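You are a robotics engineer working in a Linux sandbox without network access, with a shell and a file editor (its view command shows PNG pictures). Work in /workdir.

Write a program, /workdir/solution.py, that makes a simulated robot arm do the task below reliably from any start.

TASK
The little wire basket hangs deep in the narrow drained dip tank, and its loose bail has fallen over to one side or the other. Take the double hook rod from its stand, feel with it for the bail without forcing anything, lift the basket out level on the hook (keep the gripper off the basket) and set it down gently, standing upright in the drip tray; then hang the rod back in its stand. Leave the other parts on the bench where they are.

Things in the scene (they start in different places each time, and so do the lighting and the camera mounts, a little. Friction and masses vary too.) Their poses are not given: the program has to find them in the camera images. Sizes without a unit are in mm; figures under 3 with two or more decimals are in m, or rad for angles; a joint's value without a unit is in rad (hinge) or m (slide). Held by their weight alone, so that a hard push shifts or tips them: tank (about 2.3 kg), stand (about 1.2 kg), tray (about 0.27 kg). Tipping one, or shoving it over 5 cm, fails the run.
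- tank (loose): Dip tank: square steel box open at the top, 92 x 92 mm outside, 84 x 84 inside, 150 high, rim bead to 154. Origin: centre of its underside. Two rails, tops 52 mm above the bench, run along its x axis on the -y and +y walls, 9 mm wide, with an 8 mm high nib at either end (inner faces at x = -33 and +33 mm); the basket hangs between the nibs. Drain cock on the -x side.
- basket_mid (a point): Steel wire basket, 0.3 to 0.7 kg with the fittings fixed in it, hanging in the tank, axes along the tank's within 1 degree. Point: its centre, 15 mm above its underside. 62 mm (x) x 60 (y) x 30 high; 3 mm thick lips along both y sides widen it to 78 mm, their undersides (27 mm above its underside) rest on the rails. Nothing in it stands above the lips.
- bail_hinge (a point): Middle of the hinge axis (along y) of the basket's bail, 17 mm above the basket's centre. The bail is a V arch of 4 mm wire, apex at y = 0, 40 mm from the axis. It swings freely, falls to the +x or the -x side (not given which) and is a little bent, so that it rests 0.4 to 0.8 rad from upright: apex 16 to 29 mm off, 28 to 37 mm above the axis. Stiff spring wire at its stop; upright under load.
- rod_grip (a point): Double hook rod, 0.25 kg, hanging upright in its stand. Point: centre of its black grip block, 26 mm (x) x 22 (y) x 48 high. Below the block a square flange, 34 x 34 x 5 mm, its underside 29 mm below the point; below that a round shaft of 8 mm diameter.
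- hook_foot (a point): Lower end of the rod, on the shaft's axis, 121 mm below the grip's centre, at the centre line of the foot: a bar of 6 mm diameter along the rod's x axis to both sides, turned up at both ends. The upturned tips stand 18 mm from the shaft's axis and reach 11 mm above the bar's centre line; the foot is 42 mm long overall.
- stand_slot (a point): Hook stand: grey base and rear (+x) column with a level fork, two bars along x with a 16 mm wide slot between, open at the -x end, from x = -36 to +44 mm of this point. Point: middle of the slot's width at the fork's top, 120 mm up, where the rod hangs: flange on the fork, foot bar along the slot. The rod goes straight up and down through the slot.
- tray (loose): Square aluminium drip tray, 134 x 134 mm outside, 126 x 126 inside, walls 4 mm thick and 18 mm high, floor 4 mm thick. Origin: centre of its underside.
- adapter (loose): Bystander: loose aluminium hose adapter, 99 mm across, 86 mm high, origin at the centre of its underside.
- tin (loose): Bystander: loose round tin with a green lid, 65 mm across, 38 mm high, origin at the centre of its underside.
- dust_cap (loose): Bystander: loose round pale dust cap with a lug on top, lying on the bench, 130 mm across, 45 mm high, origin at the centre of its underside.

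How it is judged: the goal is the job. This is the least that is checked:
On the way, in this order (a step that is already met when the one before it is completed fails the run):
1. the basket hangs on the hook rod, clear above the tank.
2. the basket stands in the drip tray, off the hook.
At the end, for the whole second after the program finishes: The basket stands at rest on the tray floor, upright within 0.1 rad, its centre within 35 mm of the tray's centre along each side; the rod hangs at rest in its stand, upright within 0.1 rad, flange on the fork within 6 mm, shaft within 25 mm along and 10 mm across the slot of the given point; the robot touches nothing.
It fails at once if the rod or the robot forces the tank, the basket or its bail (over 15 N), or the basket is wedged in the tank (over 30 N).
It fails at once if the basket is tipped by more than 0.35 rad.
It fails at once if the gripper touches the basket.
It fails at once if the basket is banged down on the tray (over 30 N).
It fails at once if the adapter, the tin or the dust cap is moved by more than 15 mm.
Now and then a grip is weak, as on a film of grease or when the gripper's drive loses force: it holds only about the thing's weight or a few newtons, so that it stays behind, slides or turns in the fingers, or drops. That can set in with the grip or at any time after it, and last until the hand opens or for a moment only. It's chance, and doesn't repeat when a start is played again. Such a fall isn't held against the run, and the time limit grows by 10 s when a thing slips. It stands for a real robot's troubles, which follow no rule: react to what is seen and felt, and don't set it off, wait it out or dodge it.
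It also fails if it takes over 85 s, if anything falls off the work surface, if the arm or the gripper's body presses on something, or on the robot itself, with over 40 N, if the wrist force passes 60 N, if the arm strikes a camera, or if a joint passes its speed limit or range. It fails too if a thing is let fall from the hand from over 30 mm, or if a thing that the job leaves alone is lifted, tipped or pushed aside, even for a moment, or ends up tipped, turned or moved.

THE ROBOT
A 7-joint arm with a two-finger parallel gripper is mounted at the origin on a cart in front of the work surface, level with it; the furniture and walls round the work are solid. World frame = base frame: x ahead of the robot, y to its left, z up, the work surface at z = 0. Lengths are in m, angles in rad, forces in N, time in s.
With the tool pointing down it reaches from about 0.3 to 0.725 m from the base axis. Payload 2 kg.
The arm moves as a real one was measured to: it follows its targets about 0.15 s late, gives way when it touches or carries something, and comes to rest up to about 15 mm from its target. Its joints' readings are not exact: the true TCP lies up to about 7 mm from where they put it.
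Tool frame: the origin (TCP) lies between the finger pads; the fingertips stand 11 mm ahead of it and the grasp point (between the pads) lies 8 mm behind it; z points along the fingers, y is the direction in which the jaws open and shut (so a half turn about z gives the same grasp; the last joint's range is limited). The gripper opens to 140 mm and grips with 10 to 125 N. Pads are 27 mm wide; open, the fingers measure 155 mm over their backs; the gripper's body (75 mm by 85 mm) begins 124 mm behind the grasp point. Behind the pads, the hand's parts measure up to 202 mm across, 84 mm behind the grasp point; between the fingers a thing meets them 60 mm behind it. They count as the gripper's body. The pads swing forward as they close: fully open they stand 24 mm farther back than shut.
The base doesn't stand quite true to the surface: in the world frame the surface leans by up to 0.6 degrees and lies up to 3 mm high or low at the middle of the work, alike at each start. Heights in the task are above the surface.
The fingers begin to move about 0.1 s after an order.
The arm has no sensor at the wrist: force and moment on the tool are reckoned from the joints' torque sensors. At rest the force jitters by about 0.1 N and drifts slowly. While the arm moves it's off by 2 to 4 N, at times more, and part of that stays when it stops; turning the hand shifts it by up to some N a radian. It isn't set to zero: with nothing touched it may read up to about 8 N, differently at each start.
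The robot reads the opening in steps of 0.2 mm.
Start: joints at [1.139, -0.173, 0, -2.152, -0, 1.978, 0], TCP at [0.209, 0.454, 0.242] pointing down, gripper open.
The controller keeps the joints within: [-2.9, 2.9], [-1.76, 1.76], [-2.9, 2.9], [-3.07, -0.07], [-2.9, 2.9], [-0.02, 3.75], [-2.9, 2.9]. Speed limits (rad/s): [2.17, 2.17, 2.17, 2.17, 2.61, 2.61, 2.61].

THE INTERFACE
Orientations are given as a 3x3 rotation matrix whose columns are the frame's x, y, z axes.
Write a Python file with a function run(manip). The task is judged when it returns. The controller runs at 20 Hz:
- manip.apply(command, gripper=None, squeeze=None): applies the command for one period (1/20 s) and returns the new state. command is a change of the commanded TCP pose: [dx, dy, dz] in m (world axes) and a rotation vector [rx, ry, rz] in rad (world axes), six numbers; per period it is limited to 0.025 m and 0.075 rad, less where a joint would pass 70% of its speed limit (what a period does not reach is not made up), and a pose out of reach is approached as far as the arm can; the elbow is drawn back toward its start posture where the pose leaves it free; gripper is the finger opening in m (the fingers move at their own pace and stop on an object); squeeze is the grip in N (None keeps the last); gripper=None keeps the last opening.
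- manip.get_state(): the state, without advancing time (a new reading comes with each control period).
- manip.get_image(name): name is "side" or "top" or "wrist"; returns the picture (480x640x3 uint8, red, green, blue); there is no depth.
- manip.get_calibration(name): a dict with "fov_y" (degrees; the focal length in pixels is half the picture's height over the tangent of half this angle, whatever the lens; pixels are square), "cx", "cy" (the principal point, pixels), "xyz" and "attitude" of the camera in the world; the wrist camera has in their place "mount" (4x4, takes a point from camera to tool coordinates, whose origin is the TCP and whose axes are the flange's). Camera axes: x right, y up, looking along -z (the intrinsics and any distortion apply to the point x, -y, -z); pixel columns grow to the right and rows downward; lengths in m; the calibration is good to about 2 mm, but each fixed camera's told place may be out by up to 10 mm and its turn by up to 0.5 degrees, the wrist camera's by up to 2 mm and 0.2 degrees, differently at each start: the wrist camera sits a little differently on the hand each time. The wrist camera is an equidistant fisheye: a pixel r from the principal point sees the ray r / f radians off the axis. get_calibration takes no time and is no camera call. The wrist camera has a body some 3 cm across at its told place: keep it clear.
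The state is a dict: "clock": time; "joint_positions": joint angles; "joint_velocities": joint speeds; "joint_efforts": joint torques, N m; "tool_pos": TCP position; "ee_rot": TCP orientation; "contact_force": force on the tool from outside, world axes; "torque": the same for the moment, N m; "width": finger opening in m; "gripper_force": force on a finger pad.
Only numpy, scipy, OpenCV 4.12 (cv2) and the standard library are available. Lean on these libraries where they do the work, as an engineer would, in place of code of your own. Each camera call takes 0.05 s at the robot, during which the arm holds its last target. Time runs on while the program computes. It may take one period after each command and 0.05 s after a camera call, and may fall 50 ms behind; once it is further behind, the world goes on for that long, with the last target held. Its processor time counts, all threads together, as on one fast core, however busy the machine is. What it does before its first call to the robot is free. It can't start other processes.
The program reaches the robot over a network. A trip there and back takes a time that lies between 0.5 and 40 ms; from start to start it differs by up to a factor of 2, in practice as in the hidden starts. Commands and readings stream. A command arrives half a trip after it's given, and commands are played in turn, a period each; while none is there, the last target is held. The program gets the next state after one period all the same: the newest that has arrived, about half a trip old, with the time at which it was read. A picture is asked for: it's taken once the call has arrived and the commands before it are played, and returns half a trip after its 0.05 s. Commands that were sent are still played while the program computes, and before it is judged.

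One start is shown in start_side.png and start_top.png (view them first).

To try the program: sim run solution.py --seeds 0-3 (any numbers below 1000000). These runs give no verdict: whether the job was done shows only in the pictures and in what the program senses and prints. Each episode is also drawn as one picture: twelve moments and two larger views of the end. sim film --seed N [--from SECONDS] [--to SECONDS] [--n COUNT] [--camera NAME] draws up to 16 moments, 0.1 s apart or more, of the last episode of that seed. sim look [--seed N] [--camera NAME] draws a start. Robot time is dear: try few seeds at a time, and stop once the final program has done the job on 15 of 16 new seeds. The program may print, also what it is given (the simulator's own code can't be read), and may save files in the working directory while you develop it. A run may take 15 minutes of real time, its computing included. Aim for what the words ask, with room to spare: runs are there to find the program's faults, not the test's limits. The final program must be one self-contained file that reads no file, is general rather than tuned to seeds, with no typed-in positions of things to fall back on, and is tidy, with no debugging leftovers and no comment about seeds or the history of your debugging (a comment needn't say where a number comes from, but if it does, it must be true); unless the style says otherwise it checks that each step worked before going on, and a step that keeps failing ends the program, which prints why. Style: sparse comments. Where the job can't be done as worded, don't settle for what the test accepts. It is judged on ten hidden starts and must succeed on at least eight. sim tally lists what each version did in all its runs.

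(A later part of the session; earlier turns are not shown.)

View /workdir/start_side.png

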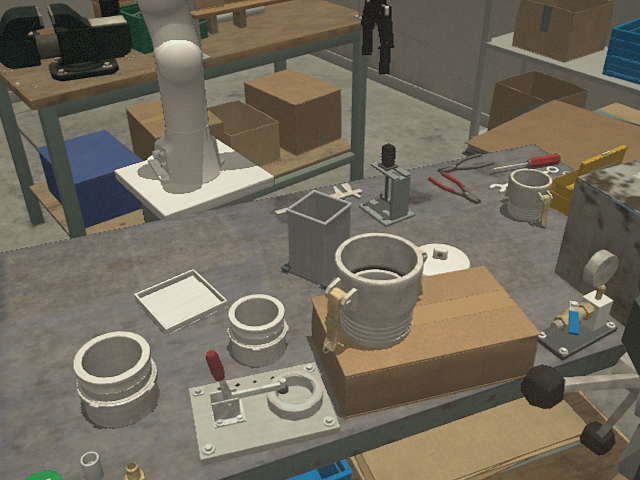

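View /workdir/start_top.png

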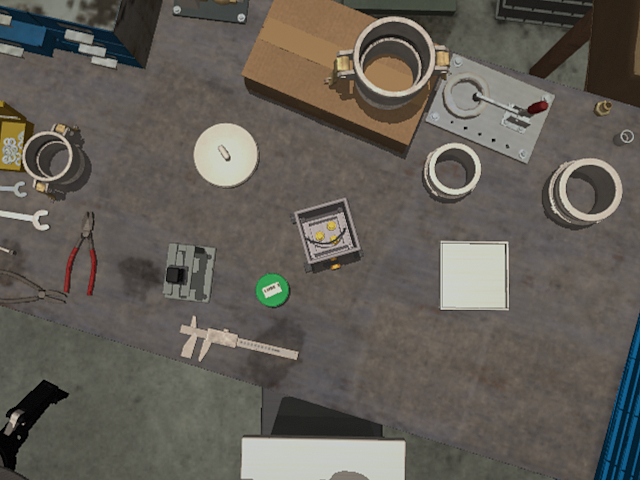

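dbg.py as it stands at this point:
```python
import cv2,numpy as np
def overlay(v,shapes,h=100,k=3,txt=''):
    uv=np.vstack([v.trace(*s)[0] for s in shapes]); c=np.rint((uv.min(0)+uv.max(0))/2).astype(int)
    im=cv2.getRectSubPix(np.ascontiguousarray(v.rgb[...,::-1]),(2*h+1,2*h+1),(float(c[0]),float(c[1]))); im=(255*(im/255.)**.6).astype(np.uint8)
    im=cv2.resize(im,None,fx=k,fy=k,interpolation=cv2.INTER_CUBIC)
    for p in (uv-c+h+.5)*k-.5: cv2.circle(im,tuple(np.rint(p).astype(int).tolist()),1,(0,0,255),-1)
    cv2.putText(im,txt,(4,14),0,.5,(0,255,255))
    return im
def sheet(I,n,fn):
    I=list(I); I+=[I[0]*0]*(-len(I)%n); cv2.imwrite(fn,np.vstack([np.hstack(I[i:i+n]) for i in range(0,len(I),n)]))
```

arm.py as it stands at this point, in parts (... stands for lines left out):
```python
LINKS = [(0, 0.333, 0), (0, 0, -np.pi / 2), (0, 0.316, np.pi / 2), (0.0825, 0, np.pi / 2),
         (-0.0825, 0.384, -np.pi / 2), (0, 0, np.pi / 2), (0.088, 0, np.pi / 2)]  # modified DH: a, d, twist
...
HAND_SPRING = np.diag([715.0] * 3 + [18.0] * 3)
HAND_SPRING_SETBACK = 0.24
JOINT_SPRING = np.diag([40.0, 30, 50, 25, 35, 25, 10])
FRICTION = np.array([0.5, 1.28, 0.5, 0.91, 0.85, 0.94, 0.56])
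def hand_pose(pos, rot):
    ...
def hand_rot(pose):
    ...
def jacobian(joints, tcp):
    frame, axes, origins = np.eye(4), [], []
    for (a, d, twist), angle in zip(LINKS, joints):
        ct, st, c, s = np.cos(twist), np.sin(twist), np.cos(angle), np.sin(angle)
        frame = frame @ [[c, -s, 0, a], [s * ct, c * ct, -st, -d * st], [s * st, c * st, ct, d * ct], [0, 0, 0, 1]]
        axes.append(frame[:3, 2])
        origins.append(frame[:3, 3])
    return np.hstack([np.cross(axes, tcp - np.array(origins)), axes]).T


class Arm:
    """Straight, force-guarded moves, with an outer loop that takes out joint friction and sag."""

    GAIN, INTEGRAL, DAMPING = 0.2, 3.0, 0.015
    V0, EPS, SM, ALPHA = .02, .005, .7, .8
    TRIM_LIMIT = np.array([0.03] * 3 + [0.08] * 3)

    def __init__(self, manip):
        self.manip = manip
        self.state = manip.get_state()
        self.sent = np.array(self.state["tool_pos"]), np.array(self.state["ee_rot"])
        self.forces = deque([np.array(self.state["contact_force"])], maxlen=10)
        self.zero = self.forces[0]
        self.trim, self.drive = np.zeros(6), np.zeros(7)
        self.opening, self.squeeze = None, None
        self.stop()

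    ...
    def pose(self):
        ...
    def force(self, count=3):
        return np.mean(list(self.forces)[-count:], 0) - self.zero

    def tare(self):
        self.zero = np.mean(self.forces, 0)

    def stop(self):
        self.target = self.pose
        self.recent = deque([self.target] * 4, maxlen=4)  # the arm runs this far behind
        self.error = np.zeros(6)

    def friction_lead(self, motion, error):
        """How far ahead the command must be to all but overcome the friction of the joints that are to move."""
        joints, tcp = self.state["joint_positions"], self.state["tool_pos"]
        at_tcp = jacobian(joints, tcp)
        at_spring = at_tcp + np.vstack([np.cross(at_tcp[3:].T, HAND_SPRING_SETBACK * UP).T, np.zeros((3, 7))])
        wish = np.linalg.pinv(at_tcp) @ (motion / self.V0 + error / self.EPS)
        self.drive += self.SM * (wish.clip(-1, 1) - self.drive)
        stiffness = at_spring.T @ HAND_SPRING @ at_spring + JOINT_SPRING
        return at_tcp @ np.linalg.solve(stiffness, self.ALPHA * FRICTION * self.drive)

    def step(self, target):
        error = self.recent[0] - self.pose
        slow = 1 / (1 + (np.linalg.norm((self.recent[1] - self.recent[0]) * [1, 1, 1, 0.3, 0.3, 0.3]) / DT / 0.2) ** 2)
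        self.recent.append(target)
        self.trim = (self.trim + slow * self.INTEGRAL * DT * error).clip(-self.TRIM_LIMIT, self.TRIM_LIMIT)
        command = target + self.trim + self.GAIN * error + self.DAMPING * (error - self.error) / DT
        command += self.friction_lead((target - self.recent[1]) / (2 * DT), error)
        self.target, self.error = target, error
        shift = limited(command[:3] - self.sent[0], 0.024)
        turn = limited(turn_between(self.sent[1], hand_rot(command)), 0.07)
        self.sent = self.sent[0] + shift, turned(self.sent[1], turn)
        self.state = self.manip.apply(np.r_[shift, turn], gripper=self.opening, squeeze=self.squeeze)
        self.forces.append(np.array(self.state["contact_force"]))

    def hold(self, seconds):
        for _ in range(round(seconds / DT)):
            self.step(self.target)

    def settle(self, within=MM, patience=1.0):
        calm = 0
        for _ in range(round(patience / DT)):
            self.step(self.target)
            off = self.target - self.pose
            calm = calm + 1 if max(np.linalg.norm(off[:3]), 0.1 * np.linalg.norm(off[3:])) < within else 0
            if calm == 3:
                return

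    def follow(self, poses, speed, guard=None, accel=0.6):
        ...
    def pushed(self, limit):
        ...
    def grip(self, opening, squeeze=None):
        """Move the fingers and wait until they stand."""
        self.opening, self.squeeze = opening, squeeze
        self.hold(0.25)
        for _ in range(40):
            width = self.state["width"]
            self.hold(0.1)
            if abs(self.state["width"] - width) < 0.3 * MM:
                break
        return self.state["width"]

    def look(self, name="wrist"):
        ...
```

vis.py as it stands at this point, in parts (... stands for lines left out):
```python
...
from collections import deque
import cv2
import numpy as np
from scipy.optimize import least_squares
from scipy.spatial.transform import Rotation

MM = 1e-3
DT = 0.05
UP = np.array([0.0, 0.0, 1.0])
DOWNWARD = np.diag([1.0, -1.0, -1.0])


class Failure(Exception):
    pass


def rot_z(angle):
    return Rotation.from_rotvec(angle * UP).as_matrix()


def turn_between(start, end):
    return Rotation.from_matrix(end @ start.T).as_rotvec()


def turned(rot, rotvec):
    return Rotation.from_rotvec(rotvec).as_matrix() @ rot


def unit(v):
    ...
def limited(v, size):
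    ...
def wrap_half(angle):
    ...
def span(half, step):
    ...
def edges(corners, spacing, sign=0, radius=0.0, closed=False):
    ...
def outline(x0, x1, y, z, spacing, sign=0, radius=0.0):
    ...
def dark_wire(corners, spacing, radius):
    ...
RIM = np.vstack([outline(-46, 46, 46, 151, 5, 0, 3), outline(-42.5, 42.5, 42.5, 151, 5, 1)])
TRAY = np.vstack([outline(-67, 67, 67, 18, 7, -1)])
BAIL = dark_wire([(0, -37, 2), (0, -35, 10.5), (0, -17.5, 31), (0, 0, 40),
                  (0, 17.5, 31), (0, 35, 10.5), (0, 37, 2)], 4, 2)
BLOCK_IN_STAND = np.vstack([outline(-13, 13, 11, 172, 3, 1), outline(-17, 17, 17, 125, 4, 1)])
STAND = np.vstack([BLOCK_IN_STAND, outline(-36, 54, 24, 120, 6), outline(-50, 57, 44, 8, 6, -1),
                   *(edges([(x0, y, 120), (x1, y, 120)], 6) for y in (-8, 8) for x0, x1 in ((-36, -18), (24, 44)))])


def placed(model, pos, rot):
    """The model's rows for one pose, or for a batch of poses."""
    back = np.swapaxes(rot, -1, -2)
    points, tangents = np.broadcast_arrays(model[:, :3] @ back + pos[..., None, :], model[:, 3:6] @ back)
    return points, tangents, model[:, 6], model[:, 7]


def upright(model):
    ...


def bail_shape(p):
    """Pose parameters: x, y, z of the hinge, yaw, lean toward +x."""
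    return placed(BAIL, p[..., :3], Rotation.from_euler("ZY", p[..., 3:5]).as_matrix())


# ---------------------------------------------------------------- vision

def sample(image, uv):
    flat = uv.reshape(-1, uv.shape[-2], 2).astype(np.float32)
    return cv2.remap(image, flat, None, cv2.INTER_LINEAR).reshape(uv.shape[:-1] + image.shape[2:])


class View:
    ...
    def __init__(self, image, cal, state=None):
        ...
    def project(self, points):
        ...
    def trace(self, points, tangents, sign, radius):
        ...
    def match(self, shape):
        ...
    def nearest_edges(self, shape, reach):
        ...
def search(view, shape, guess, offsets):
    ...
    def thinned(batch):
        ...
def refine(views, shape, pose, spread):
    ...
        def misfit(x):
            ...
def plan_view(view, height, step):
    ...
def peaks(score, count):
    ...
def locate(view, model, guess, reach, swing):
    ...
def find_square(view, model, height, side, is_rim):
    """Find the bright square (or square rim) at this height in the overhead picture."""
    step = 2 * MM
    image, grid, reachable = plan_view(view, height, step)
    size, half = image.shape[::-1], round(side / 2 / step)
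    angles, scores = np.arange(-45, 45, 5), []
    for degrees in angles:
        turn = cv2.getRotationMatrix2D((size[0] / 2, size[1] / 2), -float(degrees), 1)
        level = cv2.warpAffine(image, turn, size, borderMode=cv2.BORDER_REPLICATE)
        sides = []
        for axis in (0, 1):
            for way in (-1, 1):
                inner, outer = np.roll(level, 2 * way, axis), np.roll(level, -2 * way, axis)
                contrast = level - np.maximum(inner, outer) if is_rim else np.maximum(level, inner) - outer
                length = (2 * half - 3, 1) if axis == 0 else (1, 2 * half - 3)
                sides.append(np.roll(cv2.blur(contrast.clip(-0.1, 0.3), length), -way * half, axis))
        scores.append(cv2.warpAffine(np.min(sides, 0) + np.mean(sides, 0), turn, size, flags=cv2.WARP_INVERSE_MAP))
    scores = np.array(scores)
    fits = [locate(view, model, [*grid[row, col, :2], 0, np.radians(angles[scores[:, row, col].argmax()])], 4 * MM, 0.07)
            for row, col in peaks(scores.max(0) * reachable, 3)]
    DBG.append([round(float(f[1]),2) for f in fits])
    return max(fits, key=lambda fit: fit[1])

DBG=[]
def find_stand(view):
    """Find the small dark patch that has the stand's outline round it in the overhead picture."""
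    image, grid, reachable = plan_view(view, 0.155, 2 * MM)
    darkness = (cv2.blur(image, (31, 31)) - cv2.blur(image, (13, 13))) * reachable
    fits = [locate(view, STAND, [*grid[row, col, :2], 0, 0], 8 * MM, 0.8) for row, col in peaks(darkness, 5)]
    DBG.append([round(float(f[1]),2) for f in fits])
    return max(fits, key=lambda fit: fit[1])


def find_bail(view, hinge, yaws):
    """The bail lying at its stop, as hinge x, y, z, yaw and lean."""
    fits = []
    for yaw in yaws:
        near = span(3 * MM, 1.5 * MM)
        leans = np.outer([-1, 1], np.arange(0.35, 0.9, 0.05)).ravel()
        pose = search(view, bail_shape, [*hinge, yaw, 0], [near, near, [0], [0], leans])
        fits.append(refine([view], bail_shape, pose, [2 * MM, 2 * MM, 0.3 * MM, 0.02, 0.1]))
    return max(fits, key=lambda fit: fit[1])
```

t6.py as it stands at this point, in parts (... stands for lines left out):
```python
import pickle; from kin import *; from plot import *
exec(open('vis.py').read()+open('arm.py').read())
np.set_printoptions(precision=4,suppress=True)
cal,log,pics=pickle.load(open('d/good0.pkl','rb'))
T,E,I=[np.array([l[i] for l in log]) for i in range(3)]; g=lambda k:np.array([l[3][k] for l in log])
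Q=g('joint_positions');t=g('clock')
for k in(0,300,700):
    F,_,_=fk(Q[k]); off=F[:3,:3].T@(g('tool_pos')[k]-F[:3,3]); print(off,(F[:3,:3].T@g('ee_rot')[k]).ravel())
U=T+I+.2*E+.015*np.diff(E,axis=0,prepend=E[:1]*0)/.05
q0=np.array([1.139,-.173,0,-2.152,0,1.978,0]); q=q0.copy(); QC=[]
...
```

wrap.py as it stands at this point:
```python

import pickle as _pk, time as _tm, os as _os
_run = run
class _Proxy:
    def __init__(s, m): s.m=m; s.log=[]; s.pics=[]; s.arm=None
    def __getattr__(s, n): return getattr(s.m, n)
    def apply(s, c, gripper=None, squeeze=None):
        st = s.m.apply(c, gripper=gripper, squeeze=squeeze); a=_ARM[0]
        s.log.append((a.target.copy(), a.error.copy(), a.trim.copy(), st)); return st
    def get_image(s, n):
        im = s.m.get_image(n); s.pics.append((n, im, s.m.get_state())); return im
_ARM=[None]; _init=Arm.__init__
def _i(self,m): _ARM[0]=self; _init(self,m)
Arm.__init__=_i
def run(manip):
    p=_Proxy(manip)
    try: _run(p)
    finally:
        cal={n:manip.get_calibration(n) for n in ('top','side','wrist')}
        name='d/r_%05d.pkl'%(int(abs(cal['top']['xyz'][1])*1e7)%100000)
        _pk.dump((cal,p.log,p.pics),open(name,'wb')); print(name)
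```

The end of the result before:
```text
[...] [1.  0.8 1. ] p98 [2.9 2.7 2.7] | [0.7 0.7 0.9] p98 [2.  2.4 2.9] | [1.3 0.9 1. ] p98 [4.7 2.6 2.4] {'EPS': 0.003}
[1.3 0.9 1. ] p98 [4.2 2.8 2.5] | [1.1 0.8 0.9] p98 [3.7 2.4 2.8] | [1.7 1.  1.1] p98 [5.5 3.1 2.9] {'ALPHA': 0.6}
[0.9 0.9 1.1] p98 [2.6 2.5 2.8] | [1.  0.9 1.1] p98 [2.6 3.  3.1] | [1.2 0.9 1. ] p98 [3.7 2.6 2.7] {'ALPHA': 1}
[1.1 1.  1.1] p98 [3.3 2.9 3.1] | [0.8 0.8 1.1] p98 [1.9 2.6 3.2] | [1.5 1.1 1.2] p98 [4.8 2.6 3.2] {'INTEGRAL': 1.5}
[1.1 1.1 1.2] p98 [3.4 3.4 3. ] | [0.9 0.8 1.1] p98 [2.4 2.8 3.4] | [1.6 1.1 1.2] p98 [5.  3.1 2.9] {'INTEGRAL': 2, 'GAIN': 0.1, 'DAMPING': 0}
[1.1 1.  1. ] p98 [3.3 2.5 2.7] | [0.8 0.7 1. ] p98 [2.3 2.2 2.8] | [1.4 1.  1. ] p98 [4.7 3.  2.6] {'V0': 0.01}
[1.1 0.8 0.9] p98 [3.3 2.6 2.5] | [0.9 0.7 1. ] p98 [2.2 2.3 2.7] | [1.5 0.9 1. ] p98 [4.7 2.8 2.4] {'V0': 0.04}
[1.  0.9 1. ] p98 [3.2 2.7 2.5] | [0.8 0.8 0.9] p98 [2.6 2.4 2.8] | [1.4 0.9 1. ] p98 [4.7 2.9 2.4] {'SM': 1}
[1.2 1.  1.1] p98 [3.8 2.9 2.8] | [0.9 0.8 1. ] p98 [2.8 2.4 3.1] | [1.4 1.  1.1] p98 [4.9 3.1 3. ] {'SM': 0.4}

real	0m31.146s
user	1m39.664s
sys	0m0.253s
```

```bash
cd /workdir; python3 - <<'E'
s=open('arm.py').read()
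s=s.replace("    V0, EPS, SM, ALPHA = .02, .005, .7, .8\n","").replace("motion / self.V0 + error / self.EPS","velocity / 0.03 + error / 0.003").replace("self, motion, error","self, velocity, error").replace("self.SM","0.8").replace("self.ALPHA","0.8").replace("0.2, 3.0, 0.015","0.2, 2.5, 0.015")
open('arm.py','w').write(s)
s=open('vis.py').read()
s=s.replace('''

def placed''','''HELD_ROD = np.vstack([edges([(-17, 17, 92), (-17, -17, 92)], 2, 1),
                      edges([(-10, 17, 97), (-17, 17, 97)], 1.2, 1), edges([(-17, -17, 97), (-10, -17, 97)], 1.2, 1),
                      dark_wire([(-6, 0, 0), (-18, 0, 0)], 1.5, 3),
                      edges([(-18 - 3 * np.sin(a), 3 * np.cos(a), 8) for a in np.linspace(0, np.pi, 11)], 1, 1)])
GRIP_HEIGHT = 121 * MM


def placed''',1)
s=s.replace('''# ---------------------------------------------------------------- vision''','''def rod_in_hand(p):
    """Foot and axes of the rod in the tool frame. Parameters: x, y, z of the grip's centre, swing about y."""
    rot = Rotation.from_rotvec(p[..., 3:4] * [0, 1, 0]).as_matrix() @ DOWNWARD
    return p[..., :3] - GRIP_HEIGHT * rot[..., 2], rot


def held_shape(view):
    def shape(p):
        foot, rot = rod_in_hand(p)
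        return placed(HELD_ROD, view.tcp + foot @ view.hand.T, view.hand @ rot)
    return shape


# ---------------------------------------------------------------- vision''')
open('vis.py','w').write(s)
E
cat > t8.py <<'E'
import pickle,sys,time; from vis import *; from dbg import *
np.set_printoptions(precision=2,suppress=True,linewidth=200)
cal,log,pics=pickle.load(open('d/good0.pkl','rb')); O=[]
for n,im,s in pics:
    if n=='wrist' and s['width']<.03:
        v=View(im,cal['wrist'],s); p,sc=refine([v],held_shape(v),[-.0017,0,-.0067,0],[.002,.002,.002,.015]); print(round(s['clock'],1),p*1e3,rod_in_hand(p)[0]*1e3,round(sc,2))
        O.append(overlay(v,[held_shape(v)(p)],36,6))
sheet(O[::2],4,'m1.png')
E
python3 t8.py
```

View /workdir/m1.png

```text
9.2 [-1.39 -0.16 -6.    2.7 ] [ -1.06  -0.16 115.  ] 0.68
12.2 [-1.63 -0.26 -5.39  5.32] [ -0.99  -0.26 115.61] 0.59
14.9 [ -0.24  -0.05  -7.6  -12.76] [ -1.78  -0.05 113.39] 0.58
16.6 [-0.88 -0.04 -6.63 -1.57] [ -1.07  -0.04 114.37] 0.68
20.1 [-0.99 -0.18 -6.8  -2.6 ] [ -1.31  -0.18 114.2 ] 0.78
22.4 [ -1.63  -0.07  -7.07 -11.43] [ -3.01  -0.07 113.93] 0.38
25.6 [-0.95 -0.19 -6.76 -1.77] [ -1.16  -0.19 114.24] 0.72
29.0 [  0.44  -0.29  -7.19 -12.54] [ -1.08  -0.29 113.8 ] 0.64
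32.0 [  0.26  -0.1   -7.65 -12.  ] [ -1.19  -0.1  113.34] 0.67
34.8 [-0.79 -0.02 -7.44 -3.39] [ -1.2   -0.02 113.55] 0.78
37.2 [-2.03 -0.13 -6.5   7.7 ] [ -1.1   -0.13 114.49] 0.58
39.6 [-2.5   0.1  -6.61 10.21] [ -1.27   0.1  114.39] 0.4
42.0 [-1.38 -0.12 -6.62  2.11] [ -1.12  -0.12 114.38] 0.47
44.3 [-1.13 -0.09 -6.54  0.37] [ -1.08  -0.09 114.46] 0.8
49.0 [-1.8  -0.28 -5.67  6.76] [ -0.99  -0.28 115.33] 0.66
52.1 [-1.21 -0.2  -6.13  0.4 ] [ -1.16  -0.2  114.87] 0.7
```

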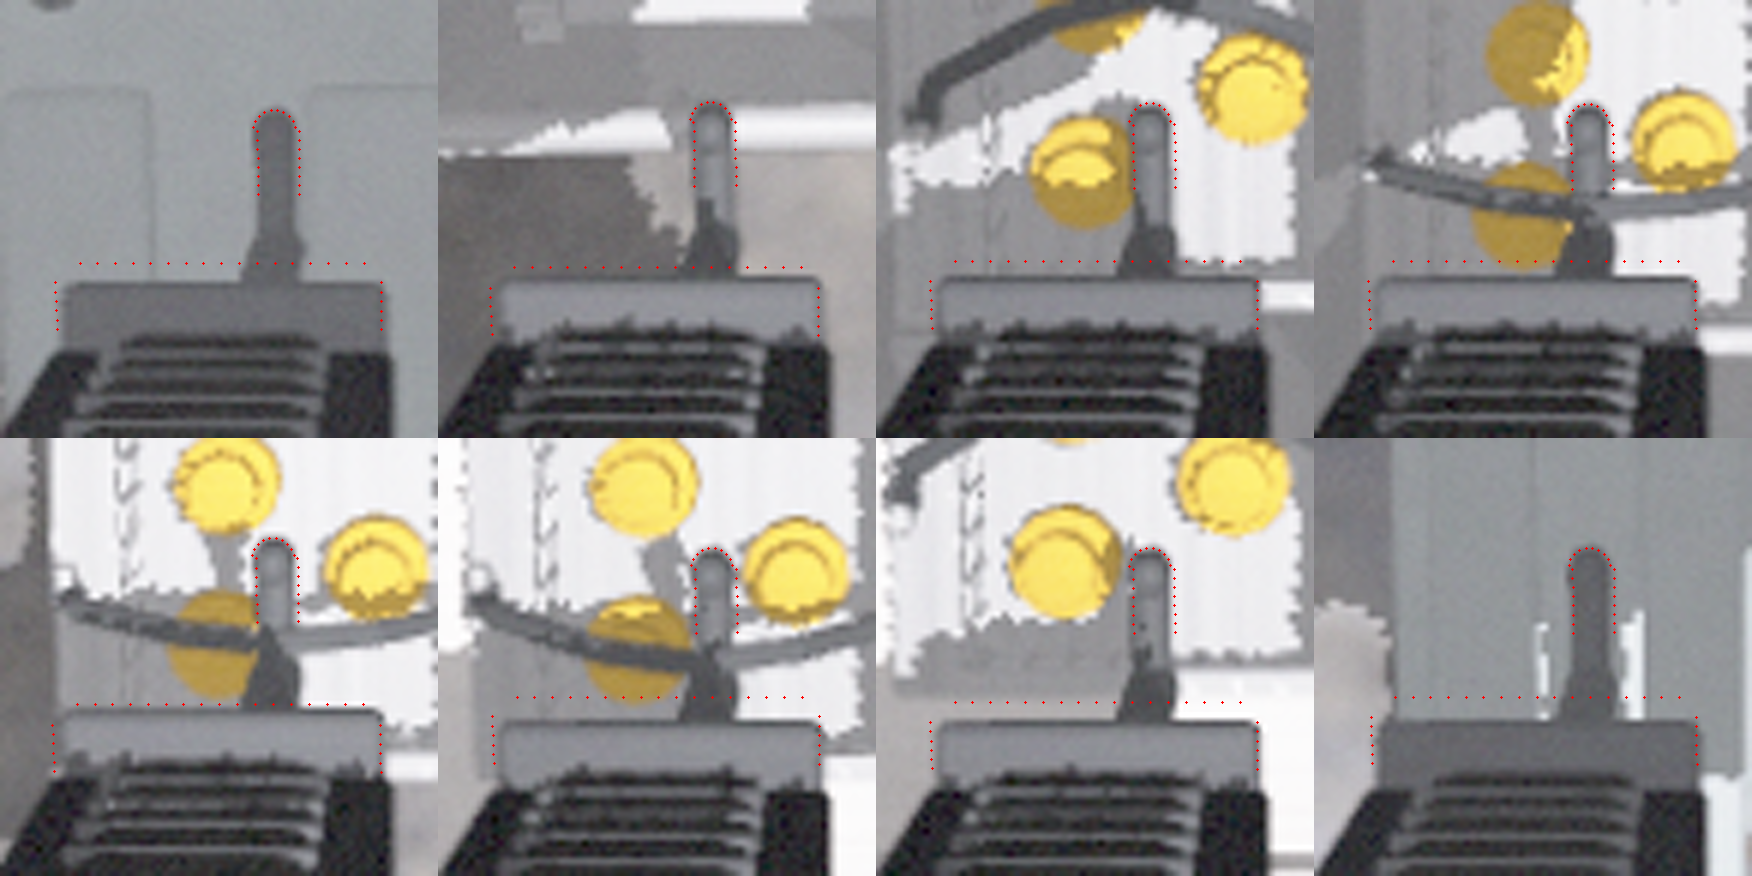

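```bash
cd /workdir; sed -i 's/edges(\[(-17, 17, 92), (-17, -17, 92)\], 2, 1)/edges([(-17, 17, 92), (-17, -17, 92)], 1.5)/; s/1.2, 1), edges(\[(-17, -17, 97), (-10, -17, 97)\], 1.2, 1)/1.0), edges([(-17, -17, 97), (-10, -17, 97)], 1.0)/' vis.py
cat > t8.py <<'E'
import pickle,sys,time; from vis import *; from dbg import *
np.set_printoptions(precision=2,suppress=True,linewidth=200)
cal,log,pics=pickle.load(open('d/good0.pkl','rb')); O=[];ref=None
for n,im,s in pics:
    if n=='wrist' and s['width']<.03:
        v=View(im,cal['wrist'],s); sh=held_shape(v)
        p=search(v,sh,[-.0017,0,-.0067,0],[span(.004,.001),span(.002,.001),[0],span(.04,.008)])
        p,sc=refine([v],sh,p,[.002,.002,.002,.015]); ref=p if ref is None else ref
        t=time.time();w=search(v,sh,ref,[span(.006,.001),[0],np.arange(-.004,.04,.003),span(.12,.012)]);w,sw=refine([v],sh,w,[.002,.0005,.003,.015])
        print(round(s['clock'],1),p*1e3,rod_in_hand(p)[0]*1e3,round(sc,2),'ref',v.match(sh(ref)).round(2),'wide',w*1e3,round(sw,2),round(time.time()-t,2))
        O.append(overlay(v,[held_shape(v)(p)],36,6))
sheet(O[1::2],4,'m1.png')
V=[View(im,cal['wrist'],s) for n,im,s in pics[1:4]]
tilt=lambda p:placed(STAND,p[...,:3],Rotation.from_euler('ZYX',p[...,3:]).as_matrix())
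for vs in(V[:1],V[1:2],V[2:],V): print(refine(vs,tilt,[.4986,-.2379,.0004,.1748,0,0],[.005]*3+[.05]*3)[0]*1e3)
print(Rotation.from_matrix(pics[4][2]['ee_rot']@DOWNWARD).as_euler('ZYX')*1e3)
E
python3 t8.py
```

View /workdir/m1.png

```text
9.2 [  0.85  -0.34  -6.18 -18.27] [ -1.36  -0.34 114.8 ] 0.91 ref 0.91 wide [  1.38  -0.18  -3.87 -19.83] 0.9 0.13
12.2 [  1.02  -0.49  -6.33 -19.67] [ -1.36  -0.49 114.64] 0.9 ref 0.89 wide [  1.34  -0.36  -5.57 -22.14] 0.9 0.14
14.9 [  2.31  -0.04  -7.29 -35.98] [ -2.05  -0.04 113.63] 0.84 ref 0.68 wide [  1.3   -0.32 -11.39 -33.32] 0.85 0.08
16.6 [  2.45  -0.    -6.21 -31.78] [ -1.4   -0.   114.73] 0.87 ref 0.83 wide [  1.86  -0.24  -8.95 -30.68] 0.88 0.09
20.1 [  2.33  -0.16  -6.77 -32.93] [ -1.65  -0.16 114.17] 0.86 ref 0.78 wide [  1.55  -0.36  -9.86 -30.16] 0.87 0.1
22.4 [  1.91  -0.16  -7.09 -16.38] [ -0.08  -0.16 113.89] 0.8 ref 0.68 wide [-1.66 -0.5  -9.95 97.12] 0.83 0.11
25.6 [  0.69  -0.28  -6.6  -16.83] [ -1.34  -0.28 114.38] 0.84 ref 0.83 wide [  6.97  -0.32 -11.06 -80.24] 0.88 0.11
29.0 [ -0.04  -0.26  -9.47 -13.09] [ -1.63  -0.26 111.52] 0.86 ref 0.8 wide [  1.7   -0.49 -11.78 -31.74] 0.88 0.11
32.0 [  0.73  -0.38  -6.16 -15.28] [ -1.12  -0.38 114.83] 0.81 ref 0.82 wide [  6.99  -0.28 -10.76 -79.06] 0.84 0.1
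34.8 [  0.71   0.03  -6.54 -16.28] [ -1.26   0.03 114.45] 0.84 ref 0.84 wide [  2.02  -0.38 -10.39 -32.96] 0.88 0.09
37.2 [  2.58  -0.2   -7.23 -33.61] [ -1.49  -0.2  113.7 ] 0.88 ref 0.84 wide [  1.9   -0.47 -10.07 -31.91] 0.87 0.09
39.6 [  2.48   0.01  -7.07 -34.11] [ -1.65   0.01 113.86] 0.87 ref 0.8 wide [  1.24  -0.32 -12.16 -30.65] 0.87 0.09
42.0 [  0.71  -0.28  -6.72 -17.46] [ -1.4   -0.28 114.26] 0.89 ref 0.87 wide [  2.44  -0.4   -9.08 -36.93] 0.89 0.11
44.3 [  0.77  -0.18  -6.54 -17.74] [ -1.38  -0.18 114.45] 0.91 ref 0.91 wide [  0.22  -0.42  -8.64 -15.58] 0.91 0.12
49.0 [  0.87  -0.44  -6.15 -18.12] [ -1.32  -0.44 114.83] 0.9 ref 0.9 wide [  1.38  -0.28  -4.01 -19.86] 0.91 0.1
52.1 [  0.88  -0.37  -6.19 -19.07] [ -1.42  -0.37 114.79] 0.91 ref 0.91 wide [  1.38  -0.2   -3.98 -20.24] 0.91 0.09
[ 499.39 -240.2     4.17  178.06   -4.67  -19.26]
[ 499.51 -239.94    2.71  178.04   -6.87  -17.97]
[ 499.31 -239.      2.37  178.84   -2.94  -18.54]
[ 499.41 -239.66    3.36  179.63   -5.47  -16.21]
[174.85  -4.2   -0.65]
```

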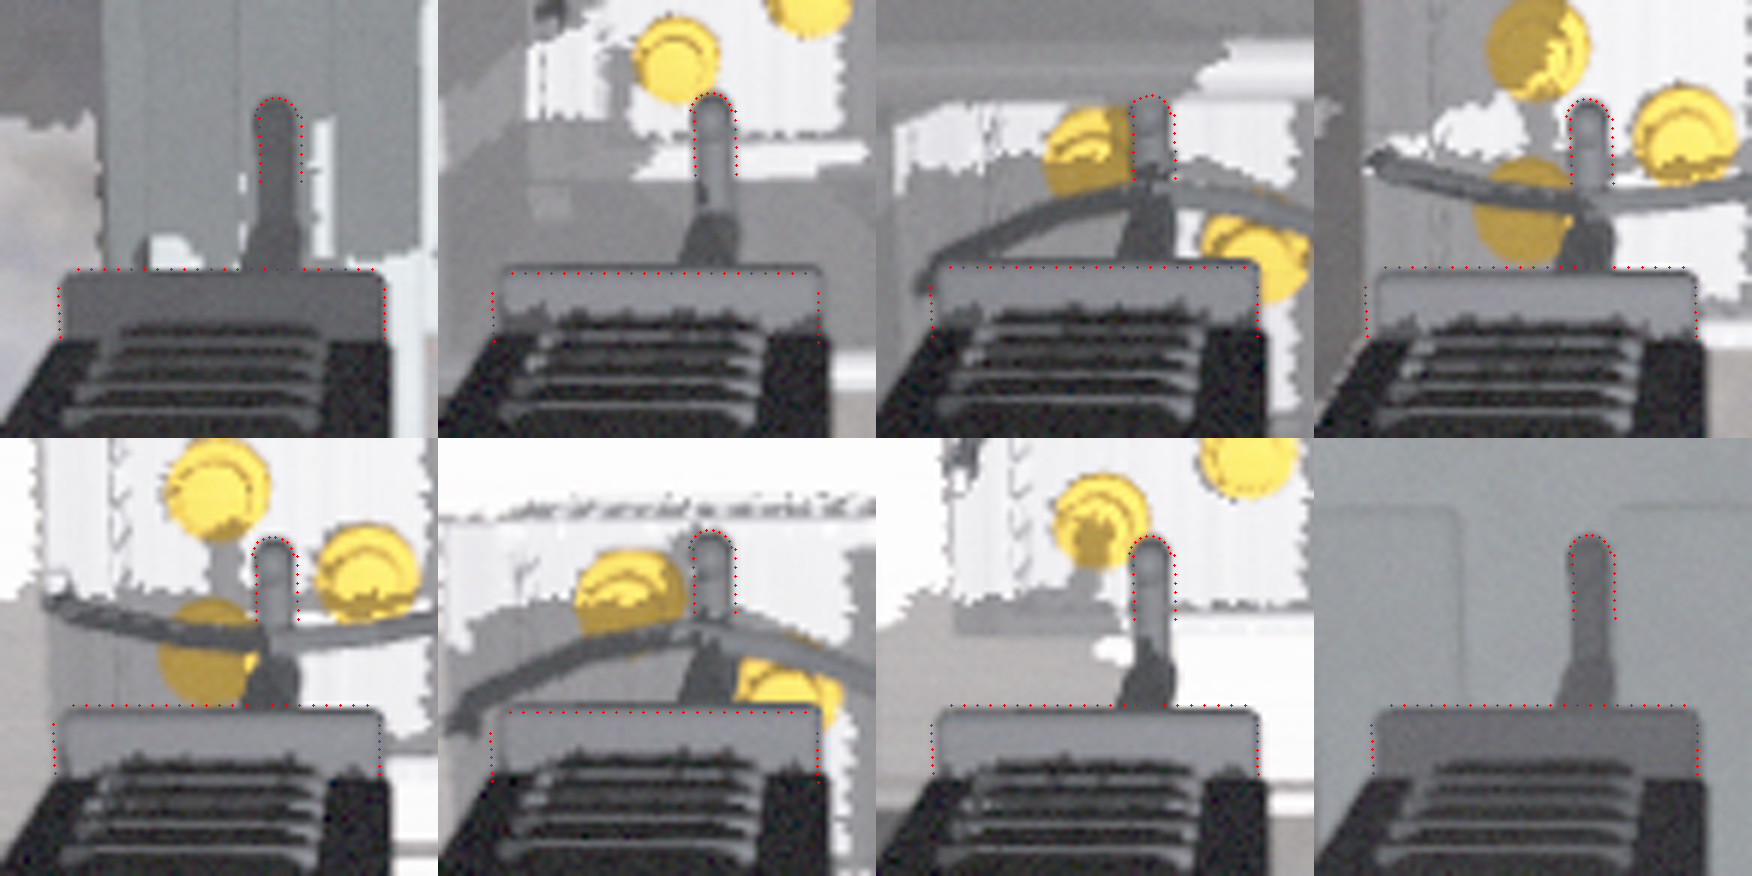

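```bash
cd /workdir; sed -i 's/edges(\[(-17, 17, 92), (-17, -17, 92)\], 1.5)/edges([(-16, 17, 93), (-16, -17, 93)], 1.5, 1)/; /DBG/d' vis.py
python3 - <<'E'
s=open('vis.py').read()
s=s.replace("    return max(fits, key=lambda fit: fit[1])\n\ndef find_stand","    return max(fits, key=lambda fit: fit[1])\n\n\ndef find_stand")
s=s.replace('''class Failure(Exception):
    pass
''','''class Failure(Exception):
    """The job cannot go on."""


class Setback(Exception):
    """A step went wrong in a way that starting it afresh may cure."""


class Dropped(Setback):
    """The rod has left the fingers."""
''')
s+='''

def find_held_rod(view, last):
    """The rod's pose in the hand: the last one, unless another fits clearly better."""
    shape = held_shape(view)
    near, stay = refine([view], shape, last, [0.5 * MM, 0.3 * MM, MM, 0.005])
    slides = np.arange(-0.012, 0.04, 0.003) - last[2]
    pose = search(view, shape, last, [span(5 * MM, MM), [0], slides, span(0.15, 0.015) - last[3]])
    pose, score = refine([view], shape, pose, [2 * MM, 0.3 * MM, 4 * MM, 0.02])
    moved = np.linalg.norm(view.trace(*shape(pose))[0] - view.trace(*shape(last))[0], axis=1).mean()
    NOTE('held',round(float(stay),2),round(float(score),2),round(float(moved),1),pose*1e3)
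    return (pose, True) if score > stay + 0.1 and moved > 1.5 else (last, False)
'''
open('vis.py','w').write(s)
s=open('arm.py').read()
s=s.replace('''self.forces = deque([np.array(self.state["contact_force"])], maxlen=10)''','''self.forces = [np.array(self.state["contact_force"])]''')
s=s.replace("np.mean(list(self.forces)[-count:], 0)","np.mean(self.forces[-count:], 0)").replace("np.mean(self.forces, 0)","np.mean(self.forces[-15:], 0)")
s=s.replace("def settle(self, within=MM, patience=1.0):","def settle(self, within=1.5 * MM, patience=1.0):")
s=s.replace("calm == 3","calm == 2")
s=s.replace("        self.opening, self.squeeze = None, None\n","        self.opening, self.squeeze = None, None\n        self.holding = False\n")
s=s.replace('''        self.forces.append(np.array(self.state["contact_force"]))
''','''        self.forces.append(np.array(self.state["contact_force"]))
        if self.holding and self.state["width"] < 12 * MM:
            self.holding = False
            self.stop()
            raise Dropped("the rod has left the fingers")
''')
s=s.replace("self.opening, self.squeeze = opening, squeeze","self.opening, self.squeeze, self.holding = opening, squeeze, False")
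s=s.replace("limited(command[:3] - self.sent[0], 0.024)","limited(command[:3] - self.sent[0], 0.0245)")
open('arm.py','w').write(s)
E
cat > task.py <<'E'


# ---------------------------------------------------------------- the job

# Lengths in mm. Heights are those of the hook's foot above the bench unless named otherwise.
HINGE_IN_TANK, HINGE_IN_TRAY = 57, 36
BAIL_RADIUS = 40
POCKET = 9             # from the shaft to the middle of a hook
HUNG = 28
TRAVEL = 180
BASKET_CLEAR = 245
OPEN = 90 * MM
SQUEEZE = 80
TRIES = 3


def at(frame, x=0, y=0, z=0):
    """A point given in mm in a frame (x, y, z, yaw)."""
    return frame[:3] + rot_z(frame[3]) @ np.array([x, y, z]) * MM


def raised(frame, z):
    return np.r_[at(frame, z=z), frame[3]]


def under_bail(lean):
    """Height over the hinge at which the foot clears the basket and its tips clear the bail by as much."""
    return (BAIL_RADIUS * np.cos(lean) - 12) / 2


class Job:
    def __init__(self, manip):
        self.arm = Arm(manip)
        self.held = None
        self.slipped = False
        self.delivered = False

    def hand_at(self, frame, x, y, z):
        return np.r_[at(frame, x, y, z), 0, 0, frame[3]]

    def foot_at(self, frame, x, y, z):
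        """The hand pose that holds the rod upright with its foot at this point."""
        foot, rot = rod_in_hand(self.held)
        hand = rot_z(frame[3]) @ rot.T
        return hand_pose(at(frame, x, y, z) - hand @ foot, hand)

    def foot_in(self, frame):
        """Where the foot is now, in mm."""
        foot = self.arm.state["tool_pos"] + self.arm.state["ee_rot"] @ rod_in_hand(self.held)[0]
        return (foot - frame[:3]) @ rot_z(frame[3]) / MM

    def rod_moved(self, view=None):
        self.held, moved = find_held_rod(view or self.arm.look(), self.held)
        if moved:
            print("the rod has moved in the fingers")
            self.slipped = True
        return moved

    def survey(self):
        for _ in range(TRIES):
            view = self.arm.look("top")
            fits = {"tank": (*find_square(view, RIM, 0.151, 0.092, True), 0.6),
                    "tray": (*find_square(view, TRAY, 0.018, 0.132, False), 0.6),
                    "stand": (*find_stand(view), 0.33)}
            missing = [name for name, (_, score, least) in fits.items() if score < least]
            NOTE(fits)
            if not missing:
                self.tank, self.tray, self.stand = (fit[0] for fit in fits.values())
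                return
        raise Failure("not found in the overhead picture: " + ", ".join(missing))

    def take_rod(self):
        arm = self.arm
        arm.opening = OPEN
        arm.follow([self.hand_at(self.stand, 50, 0, 220)], 0.38)
        arm.settle(4 * MM)
        first = arm.look()
        stand, score = locate(first, STAND, self.stand, 26 * MM, 0.14)
        NOTE('stand',stand,score)
        if score < 0.4:
            raise Setback("the rod is not seen in its stand")
        arm.follow([self.hand_at(stand, 0, 0, 200)], 0.15)
        arm.settle(3 * MM)
        self.stand, score = refine([first, arm.look()], upright(STAND), stand, [5 * MM] * 3 + [0.05])
        NOTE('stand',self.stand,score)
        arm.tare()
        if not arm.follow([self.hand_at(self.stand, 0, 0, 142)], 0.08, arm.pushed(8)):
            arm.follow([self.hand_at(self.stand, 0, 0, 200)], 0.1)
            raise Setback("the fingers met something on the way to the grip")
        arm.settle(MM)
        if not 16 * MM < arm.grip(0, SQUEEZE) < 25 * MM:
            self.let_go()
            raise Setback("the fingers did not close on the grip block")
        arm.holding, self.slipped = True, False
        view = arm.look()
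        shape = held_shape(view)
        guess = [*view.hand.T @ (at(self.stand, z=HUNG + GRIP_HEIGHT / MM) - view.tcp), 0]
        pose = search(view, shape, guess, [span(3 * MM, MM), span(4 * MM, MM), [0], span(0.024, 0.008)])
        self.held, score = refine([view], shape, pose, [2 * MM, 2 * MM, MM, 0.015])
        NOTE('grip',np.array(guess)*1e3,self.held*1e3,score)
        for height, speed in ((HUNG + 18, 0.06), (TRAVEL, 0.14)):
            free = arm.follow([self.foot_at(self.stand, 0, 0, height)], speed, arm.pushed(12))
            arm.hold(0.1)
            if self.rod_moved() or not free:
                raise Setback("the rod did not come out of the stand with the hand")

    def sight_bail(self):
        arm = self.arm
        arm.follow([self.foot_at(self.tank, 50, 0, TRAVEL)], 0.3)
        arm.settle(3 * MM)
        view = arm.look()
        if self.rod_moved(view):
            raise Setback("the grip is not firm")
        tank, score = locate(view, RIM, self.tank, 26 * MM, 0.07)
        NOTE('tank',tank,score)
        if score < 0.55:
            raise Setback("the tank's rim is not seen")
        self.tray[:3] += (tank - self.tank)[:3]  # both came from the same overhead picture
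        self.tank = tank
        bail, score = find_bail(view, raised(tank, HINGE_IN_TANK))
        NOTE('bail',bail,score)
        if score < 0.55:
            raise Setback("the bail is not seen in the tank")
        self.side, self.lean = np.sign(bail[4]), abs(bail[4])
        return bail[:4]

    def bail_arc(self, hinge, gap, drop):
        """Foot positions that follow the apex from its stop to upright, gap short of it and drop below it."""
        return [self.foot_at(hinge, self.side * (BAIL_RADIUS * np.sin(a) - gap), 0, BAIL_RADIUS * np.cos(a) - drop)
                for a in np.linspace(self.lean, 0, 6)]

    def hook_basket(self):
        """Go down beside the bail, slide under it, raise it and lift the basket until its weight is felt."""
        arm = self.arm
        hinge = self.sight_bail()
        side, low = self.side, under_bail(self.lean)
        arm.follow([self.foot_at(self.tank, -14 * side, 0, 168)], 0.15)
        arm.settle()
        arm.tare()
        down = arm.follow([self.foot_at(hinge, -14 * side, 0, low)], 0.05, arm.pushed(5))
        arm.settle(patience=0.4)
        if self.rod_moved() or not down:
            self.rise(self.tank)
            raise Setback("the hook did not get down beside the bail")
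        arm.zero = np.mean(arm.forces[-40:], 0)
        arm.follow([self.foot_at(hinge, side * (BAIL_RADIUS * np.sin(self.lean) - 7), 0, low)], 0.035, arm.pushed(4.5))
        arm.settle(patience=0.4)
        free = arm.follow([*self.bail_arc(hinge, POCKET, 6), self.foot_at(hinge, -POCKET * side, 0, 50)],
                          0.035, arm.pushed(11))
        arm.hold(0.3)
        NOTE('load',arm.force(8),free)
        if self.rod_moved() or not free:
            self.unhook(hinge, 14)
            self.rise(self.tank)
            raise Setback("the basket did not come off its rails")
        for _ in range(TRIES):
            if arm.follow([self.foot_at(self.tank, -POCKET * side, 0, BASKET_CLEAR)], 0.08, arm.pushed(12)):
                break
            arm.follow([arm.target - [0, 0, 8 * MM, 0, 0, 0]], 0.04)
        else:
            self.unhook(hinge, 14)
            self.rise(self.tank)
            raise Setback("the basket catches in the tank")
        NOTE('load',arm.force(30))
        if -arm.force(30)[2] < 1.5:
            raise Setback("the hook came up without the basket's weight")

    def unhook(self, hinge, retreat):
        """Lower the hook, lay the bail over on its stop and back out from under it."""
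        arm, side, low = self.arm, self.side, under_bail(self.lean)
        arm.follow([self.foot_at(hinge, -POCKET * side, 0, 27)], 0.04)
        arm.hold(0.15)
        unloaded = arm.force()
        guard = lambda: np.linalg.norm(arm.force() - unloaded * UP.clip(0, 0))[()] > 6.5
        under = self.foot_at(hinge, side * (BAIL_RADIUS * np.sin(self.lean) - POCKET), 0, low)
        arm.follow([*self.bail_arc(hinge, 7, 14)[::-1], under], 0.04, guard)
        arm.follow([self.foot_at(hinge, -retreat * side, 0, low)], 0.05, guard)
        arm.settle(2 * MM, 0.4)

    def rise(self, frame):
        x, y, z = self.foot_in(frame)
        if z < TRAVEL - 10 and not self.arm.follow([self.foot_at(frame, x, y, TRAVEL)], 0.08, self.arm.pushed(12)):
            raise Failure("the hook is caught and cannot be raised")

    def set_down(self):
        arm = self.arm
        self.rod_moved()
        x = -POCKET * self.side
        spot = np.r_[self.tray[:3], self.tank[3]]
        arm.follow([self.foot_at(spot, x, 0, BASKET_CLEAR)], 0.25, accel=0.4)
        arm.follow([self.foot_at(spot, x, 0, 130)], 0.15)
        for _ in range(TRIES):
            arm.settle(3 * MM)
            view = arm.look()
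            self.rod_moved(view)
            tray, score = locate(view, TRAY, self.tray, 20 * MM, 0.07)
            NOTE('tray',self.tray,tray,score)
            if score > 0.4:
                self.tray, spot[:3] = tray, tray[:3]
                break
            arm.follow([arm.target + [*rot_z(spot[3])[:, 0] * 20 * MM, 0, 0, 0]], 0.1)
        else:
            raise Failure("the tray is not seen under the basket")
        loaded = arm.force(30)
        arm.follow([self.foot_at(spot, x, 0, 88)], 0.1)
        hinge = raised(spot, HINGE_IN_TRAY)
        arm.zero = arm.zero + loaded * (1 - UP)
        for attempt in range(TRIES):
            self.unhook(hinge, 25 + 10 * attempt)
            self.rod_moved()
            arm.tare()
            back = -(25 + 10 * attempt) * self.side
            free = arm.follow([self.foot_at(hinge, back, 0, 55)], 0.06, lambda: arm.force(4)[2] < -2.8)
            NOTE('free',free,arm.force(5))
            if free:
                break
            arm.follow([self.foot_at(hinge, back, 0, under_bail(self.lean))], 0.04, arm.pushed(6))
        else:
            raise Failure("the hook does not come free of the bail")
        arm.follow([self.foot_at(spot, back, 0, 110), self.foot_at(spot, 30, 0, TRAVEL)], 0.18)
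        arm.settle(4 * MM)
        view = arm.look()
        self.rod_moved(view)
        bail, score = find_bail(view, hinge, 10 * MM, 0.2)
        NOTE('bail in tray',bail-np.r_[hinge,0],score)
        self.delivered = True
        if score < 0.5:
            print("the basket was set down, but its bail is not clearly seen in the tray")

    def let_go(self):
        self.arm.grip(OPEN)
        self.arm.follow([np.r_[self.arm.target[:2], self.stand[2] + 0.205, 0, 0, self.stand[3]]], 0.15)

    def hang_rod(self):
        arm = self.arm
        x, y, z = self.foot_in(self.stand)
        if np.hypot(x, y) > 15:
            arm.follow([self.foot_at(self.stand, 0, 0, TRAVEL)], 0.36)
        for _ in range(TRIES):
            if self.foot_in(self.stand)[2] > 110:
                self.rod_moved()
                arm.follow([self.foot_at(self.stand, 0, 0, 138)], 0.12)
                arm.settle()
            arm.tare()
            pressed = lambda: arm.force()[2] > 5
            if arm.follow([self.foot_at(self.stand, 0, 0, HUNG + 10)], 0.07, pressed):
                arm.follow([self.foot_at(self.stand, 0, 0, HUNG - 8)], 0.02, lambda: arm.force(2)[2] > 4)
            NOTE('seat',self.foot_in(self.stand))
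            if self.foot_in(self.stand)[2] < HUNG + 5:
                break
            if self.rod_moved() and self.foot_in(self.stand)[2] < HUNG + 8:
                break
            arm.follow([self.foot_at(self.stand, 0, 0, 150)], 0.1)
            arm.settle(3 * MM)
            stand, score = locate(arm.look(), STAND, self.stand, 10 * MM, 0.07)
            if score > 0.3:
                self.stand[[0, 1, 3]] = stand[[0, 1, 3]]
        else:
            raise Failure("the rod does not go down through the slot")
        self.let_go()

    def rod_hangs(self):
        self.arm.settle(4 * MM)
        view = self.arm.look()
        stand, score = locate(view, STAND, self.stand, 6 * MM, 0)
        rod, rod_score = locate(view, BLOCK_IN_STAND, stand, 16 * MM, 0.07)
        off = (rod - stand)[:3] @ rot_z(stand[3]) / MM
        NOTE('hangs',off,score,rod_score)
        return rod_score > 0.4 and abs(off[0]) < 18 and abs(off[1]) < 7

    def run(self):
        self.survey()
        for _ in range(2 * TRIES):
            try:
                if self.arm.holding and (self.slipped or self.foot_in(self.stand)[2] < TRAVEL - 20):
                    self.hang_rod()
                if not self.arm.holding:
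                    self.take_rod()
                if not self.delivered:
                    self.hook_basket()
                    self.set_down()
                self.hang_rod()
                if self.rod_hangs():
                    return
                raise Setback("the rod does not hang true in its stand")
            except Dropped as trouble:
                print(trouble)
                self.arm.look(); self.arm.hold(.5)
                self.arm.grip(OPEN); self.arm.follow([self.arm.target+[0,0,.05,0,0,0]],.1); self.arm.look();self.arm.look('top');self.arm.look('side')
                raise Failure('drop')
            except Setback as trouble:
                print(trouble)
                reason = trouble
        raise Failure(f"too many setbacks, the last: {reason}")


def run(manip):
    try:
        Job(manip).run()
        print("done: the basket stands in the tray and the rod hangs in its stand")
    except Failure as failure:
        print(f"stopped: {failure}")
E
python3 - <<'E'
s=open('task.py').read()
s=s.replace('''        unloaded = arm.force()
        guard = lambda: np.linalg.norm(arm.force() - unloaded * UP.clip(0, 0))[()] > 6.5
''','''        guard = arm.pushed(6.5)
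''')
open('task.py','w').write(s)
s=open('vis.py').read()
a=s.index('def find_bail');b=s.index('def find_held_rod')
s=s[:a]+'''def find_bail(view, hinge, reach=3 * MM, swing=0.0):
    """The bail lying at either stop, as x, y, z of its hinge, yaw and lean, and its match."""
    near = span(reach, 1.5 * MM)
    leans = np.outer([-1, 1], np.arange(0.35, 0.9, 0.07)).ravel()
    pose = search(view, bail_shape, [*hinge, 0], [near, near, [0], span(swing, 0.1), leans])
    return refine([view], bail_shape, pose, [2 * MM, 2 * MM, 0.3 * MM, 0.02, 0.1])


'''+s[b:]
open('vis.py','w').write(s)
s=open('wrap.py').read()
s=s.replace("_run = run\n","_run = run\nnp.set_printoptions(precision=4,suppress=True,linewidth=200)\ndef NOTE(*a): print('%.1f'%_ARM[0].state['clock'],*[round(float(x),2) if isinstance(x,(float,np.floating)) else x for x in a])\n")
open('wrap.py','w').write(s)
E
cat vis.py arm.py task.py wrap.py > dev.py; sim run dev.py --seeds 1-3
```

```text
seed 1: ran (62.47 s, 1.94 s of it while the program computed)
  peaks (forces smoothed over 0.04 s; joint_speed as a share of its limit): {'wrist_N': 6.83, 'joint_speed': 0.4}
  printed:
    0.1 {'tank': (array([ 0.5699,  0.0089, -0.    ,  0.1125]), np.float64(0.9802089502420744), 0.6), 'tray': (array([ 0.5132,  0.2834, -0.    , -0.2776]), np.float64(0.9848211849988868), 0.6), 'stand': (array([ 0.4917, -0.249 , -0.    ,  0.2667]), np.float64(0.5673913887106362), 0.33)}
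    4.2 stand [ 0.498  -0.268  -0.0017  0.2857] 0.42
    5.4 stand [ 0.4981 -0.2685 -0.0007  0.2804] 0.45
    8.2 grip [-0.5161 -0.0754 -6.8113  0.    ] [ 1.0015  0.9494 -7.0131 -6.4784] 0.8
    9.0 held 0.8 0.87 5.5 [  6.7472   0.3784 -12.6478 -64.1836]
    10.6 held 0.82 0.89 5.5 [  6.5309   0.4592 -13.1948 -62.0333]
    12.9 held 0.83 0.91 5.5 [  6.7571   0.5026 -12.7654 -66.0419]
    12.9 tank [ 0.5797 -0.0106 -0.0006  0.1116] 0.94
    12.9 bail [ 0.579  -0.0116  0.0564  0.1145  0.8244] 0.87
    17.2 held 0.47 0.88 8.7 [  4.2554   0.523  -15.106   14.2403]
    the rod has moved in the fingers
    the hook did not get down beside the bail
    20.6 held 0.8 0.9 4.1 [  9.0051   0.7319  -4.8611 -74.4635]
    the rod has moved in the fingers
    24.6 seat [-0.6026 -0.4166 27.3969]
    27.3 stand [ 0.4912 -0.271   0.0017  0.2764] 0.69
    28.6 stand [ 0.4913 -0.2709  0.0036  0.2743] 0.4
    31.4 grip [ 0.4084 -0.1968 -6.9924  0.    ] [ 0.1652  0.7601 -6.8996  0.96  ] 0.83
    32.2 held 0.83 0.9 5.8 [  5.7682   0.4268 -14.0163 -57.5803]
    33.8 held 0.84 0.9 5.8 [  5.6282   0.4522 -14.4946 -56.5806]
    36.1 held 0.85 0.9 5.8 [  5.6571   0.4456 -14.6164 -60.3099]
    36.1 tank [ 0.5794 -0.0109 -0.0012  0.1069] 0.94
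    36.1 bail [ 0.5789 -0.0119  0.0558  0.1081  0.8209] 0.91
    40.9 held 0.57 0.9 8.4 [  4.2038   0.5796 -14.2416   6.7799]
    the rod has moved in the fingers
    the hook did not get down beside the bail
    44.3 held 0.85 0.92 3.0 [  5.8646   0.4613 -13.7841 -59.8791]
    48.3 seat [ 0.6314  0.2464 34.9065]
    48.4 held 0.79 0.88 3.6 [  8.2041   0.7457  -5.9556 -71.9486]
    50.3 held 0.8 0.88 2.9 [  6.0483   0.5438 -13.0621 -59.1679]
    53.7 seat [ 0.2009 -0.4547 35.0091]
    53.8 held 0.82 0.89 3.5 [  7.8826   0.6808  -7.0199 -69.5957]
    55.8 held 0.82 0.89 3.0 [  6.1553   0.5087 -12.817  -60.2261]
    59.1 seat [-0.4755 -0.1435 34.972 ]
    59.2 held 0.81 0.89 3.1 [  6.3111   0.5237 -12.3016 -61.5668]
    stopped: the rod does not go down through the slot
    d/r_19921.pkl
seed 2: ran (22.67 s, 1.26 s of it while the program computed)
  peaks (forces smoothed over 0.04 s; joint_speed as a share of its limit): {'wrist_N': 7.28, 'joint_speed': 0.37}
  printed:
    0.1 {'tank': (array([ 0.5658, -0.0166, -0.    , -0.328 ]), np.float64(0.9825460699048664), 0.6), 'tray': (array([ 0.5101,  0.2852,  0.    , -0.281 ]), np.float64(0.9853889306569213), 0.6), 'stand': (array([ 0.4879, -0.252 ,  0.    , -0.3585]), np.float64(0.6516844833722285), 0.33)}
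    4.4 stand [ 0.4804 -0.2586 -0.0012 -0.3562] 0.75
    5.6 stand [ 0.4805 -0.2586 -0.0015 -0.3563] 0.54
    7.7 grip [-0.816   0.2822 -6.8191  0.    ] [-0.1961 -0.1923 -7.2473  5.9358] 0.82
    8.5 held 0.82 0.93 5.9 [  4.9618  -0.7841 -16.8528 -54.5886]
    the rod has moved in the fingers
    the rod did not come out of the stand with the hand
    9.7 seat [-1.1413 -0.3117 38.8948]
    9.7 held 0.93 0.91 0.7 [  6.1944  -0.8442 -12.7569 -63.9597]
    11.6 held 0.92 0.93 0.6 [  5.8749  -0.9036 -13.7607 -60.2476]
    14.5 seat [ 1.2529 -0.7587 39.0926]
    14.5 held 0.92 0.92 0.4 [  5.3596  -0.9144 -15.684  -58.3237]
    16.3 held 0.93 0.93 0.5 [  5.8593  -0.8523 -13.7053 -60.3706]
    19.5 seat [ 1.2171 -0.9761 38.8963]
    19.6 held 0.92 0.9 0.8 [  6.3809  -0.8451 -12.2321 -65.8702]
    stopped: the rod does not go down through the slot
    d/r_27384.pkl
seed 3: ran (31.37 s, 1.24 s of it while the program computed)
  peaks (forces smoothed over 0.04 s; joint_speed as a share of its limit): {'wrist_N': 8.44, 'joint_speed': 0.44}
  printed:
    0.1 {'tank': (array([ 0.5462, -0.033 , -0.    ,  0.0644]), np.float64(0.9727971860429105), 0.6), 'tray': (array([ 0.4657,  0.2521, -0.    ,  0.0109]), np.float64(0.9905691267067558), 0.6), 'stand': (array([ 0.5132, -0.3012, -0.    , -0.2685]), np.float64(0.6196367275523447), 0.33)}
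    4.4 stand [ 0.5115 -0.2951 -0.0004 -0.2875] 0.67
    5.8 stand [ 0.5115 -0.2952  0.0012 -0.2987] 0.46
    8.5 grip [-0.5851  0.4569 -7.0461  0.    ] [ 0.102  -0.1032 -6.9577  5.4455] 0.81
    9.4 held 0.86 0.89 5.5 [  4.9856  -0.4609 -15.423  -49.3551]
    10.9 held 0.84 0.9 5.5 [  4.5782  -0.6649 -16.8821 -49.7226]
    12.8 held 0.82 0.93 5.6 [  4.7526  -0.527  -16.4567 -50.8388]
    the rod has moved in the fingers
    the grip is not firm
    14.4 held 0.9 0.89 0.5 [  5.8125  -0.5291 -12.9895 -56.7093]
    18.0 seat [ 1.1311 -0.3227 38.1315]
    18.1 held 0.9 0.89 1.4 [  8.902   -0.1401  -2.0276 -71.1448]
    19.9 held 0.9 0.91 0.4 [  5.5564  -0.5407 -13.662  -55.4241]
    23.1 seat [ 0.8299 -1.1483 38.04  ]
    23.2 held 0.91 0.91 0.4 [  5.4439  -0.5474 -14.1579 -56.1322]
    25.0 held 0.9 0.9 0.5 [  5.666   -0.5526 -13.2078 -55.417 ]
    28.2 seat [ 0.9271 -0.8479 37.9639]
    28.3 held 0.9 0.89 0.6 [  6.0392  -0.4913 -11.913  -58.375 ]
    stopped: the rod does not go down through the slot
    d/r_25287.pkl
seed 1 drawn, picture: /workdir/pics/film_7_1.png
seed 2 drawn, picture: /workdir/pics/film_7_2.png
seed 3 drawn, picture: /workdir/pics/film_7_3.png
3 run
```

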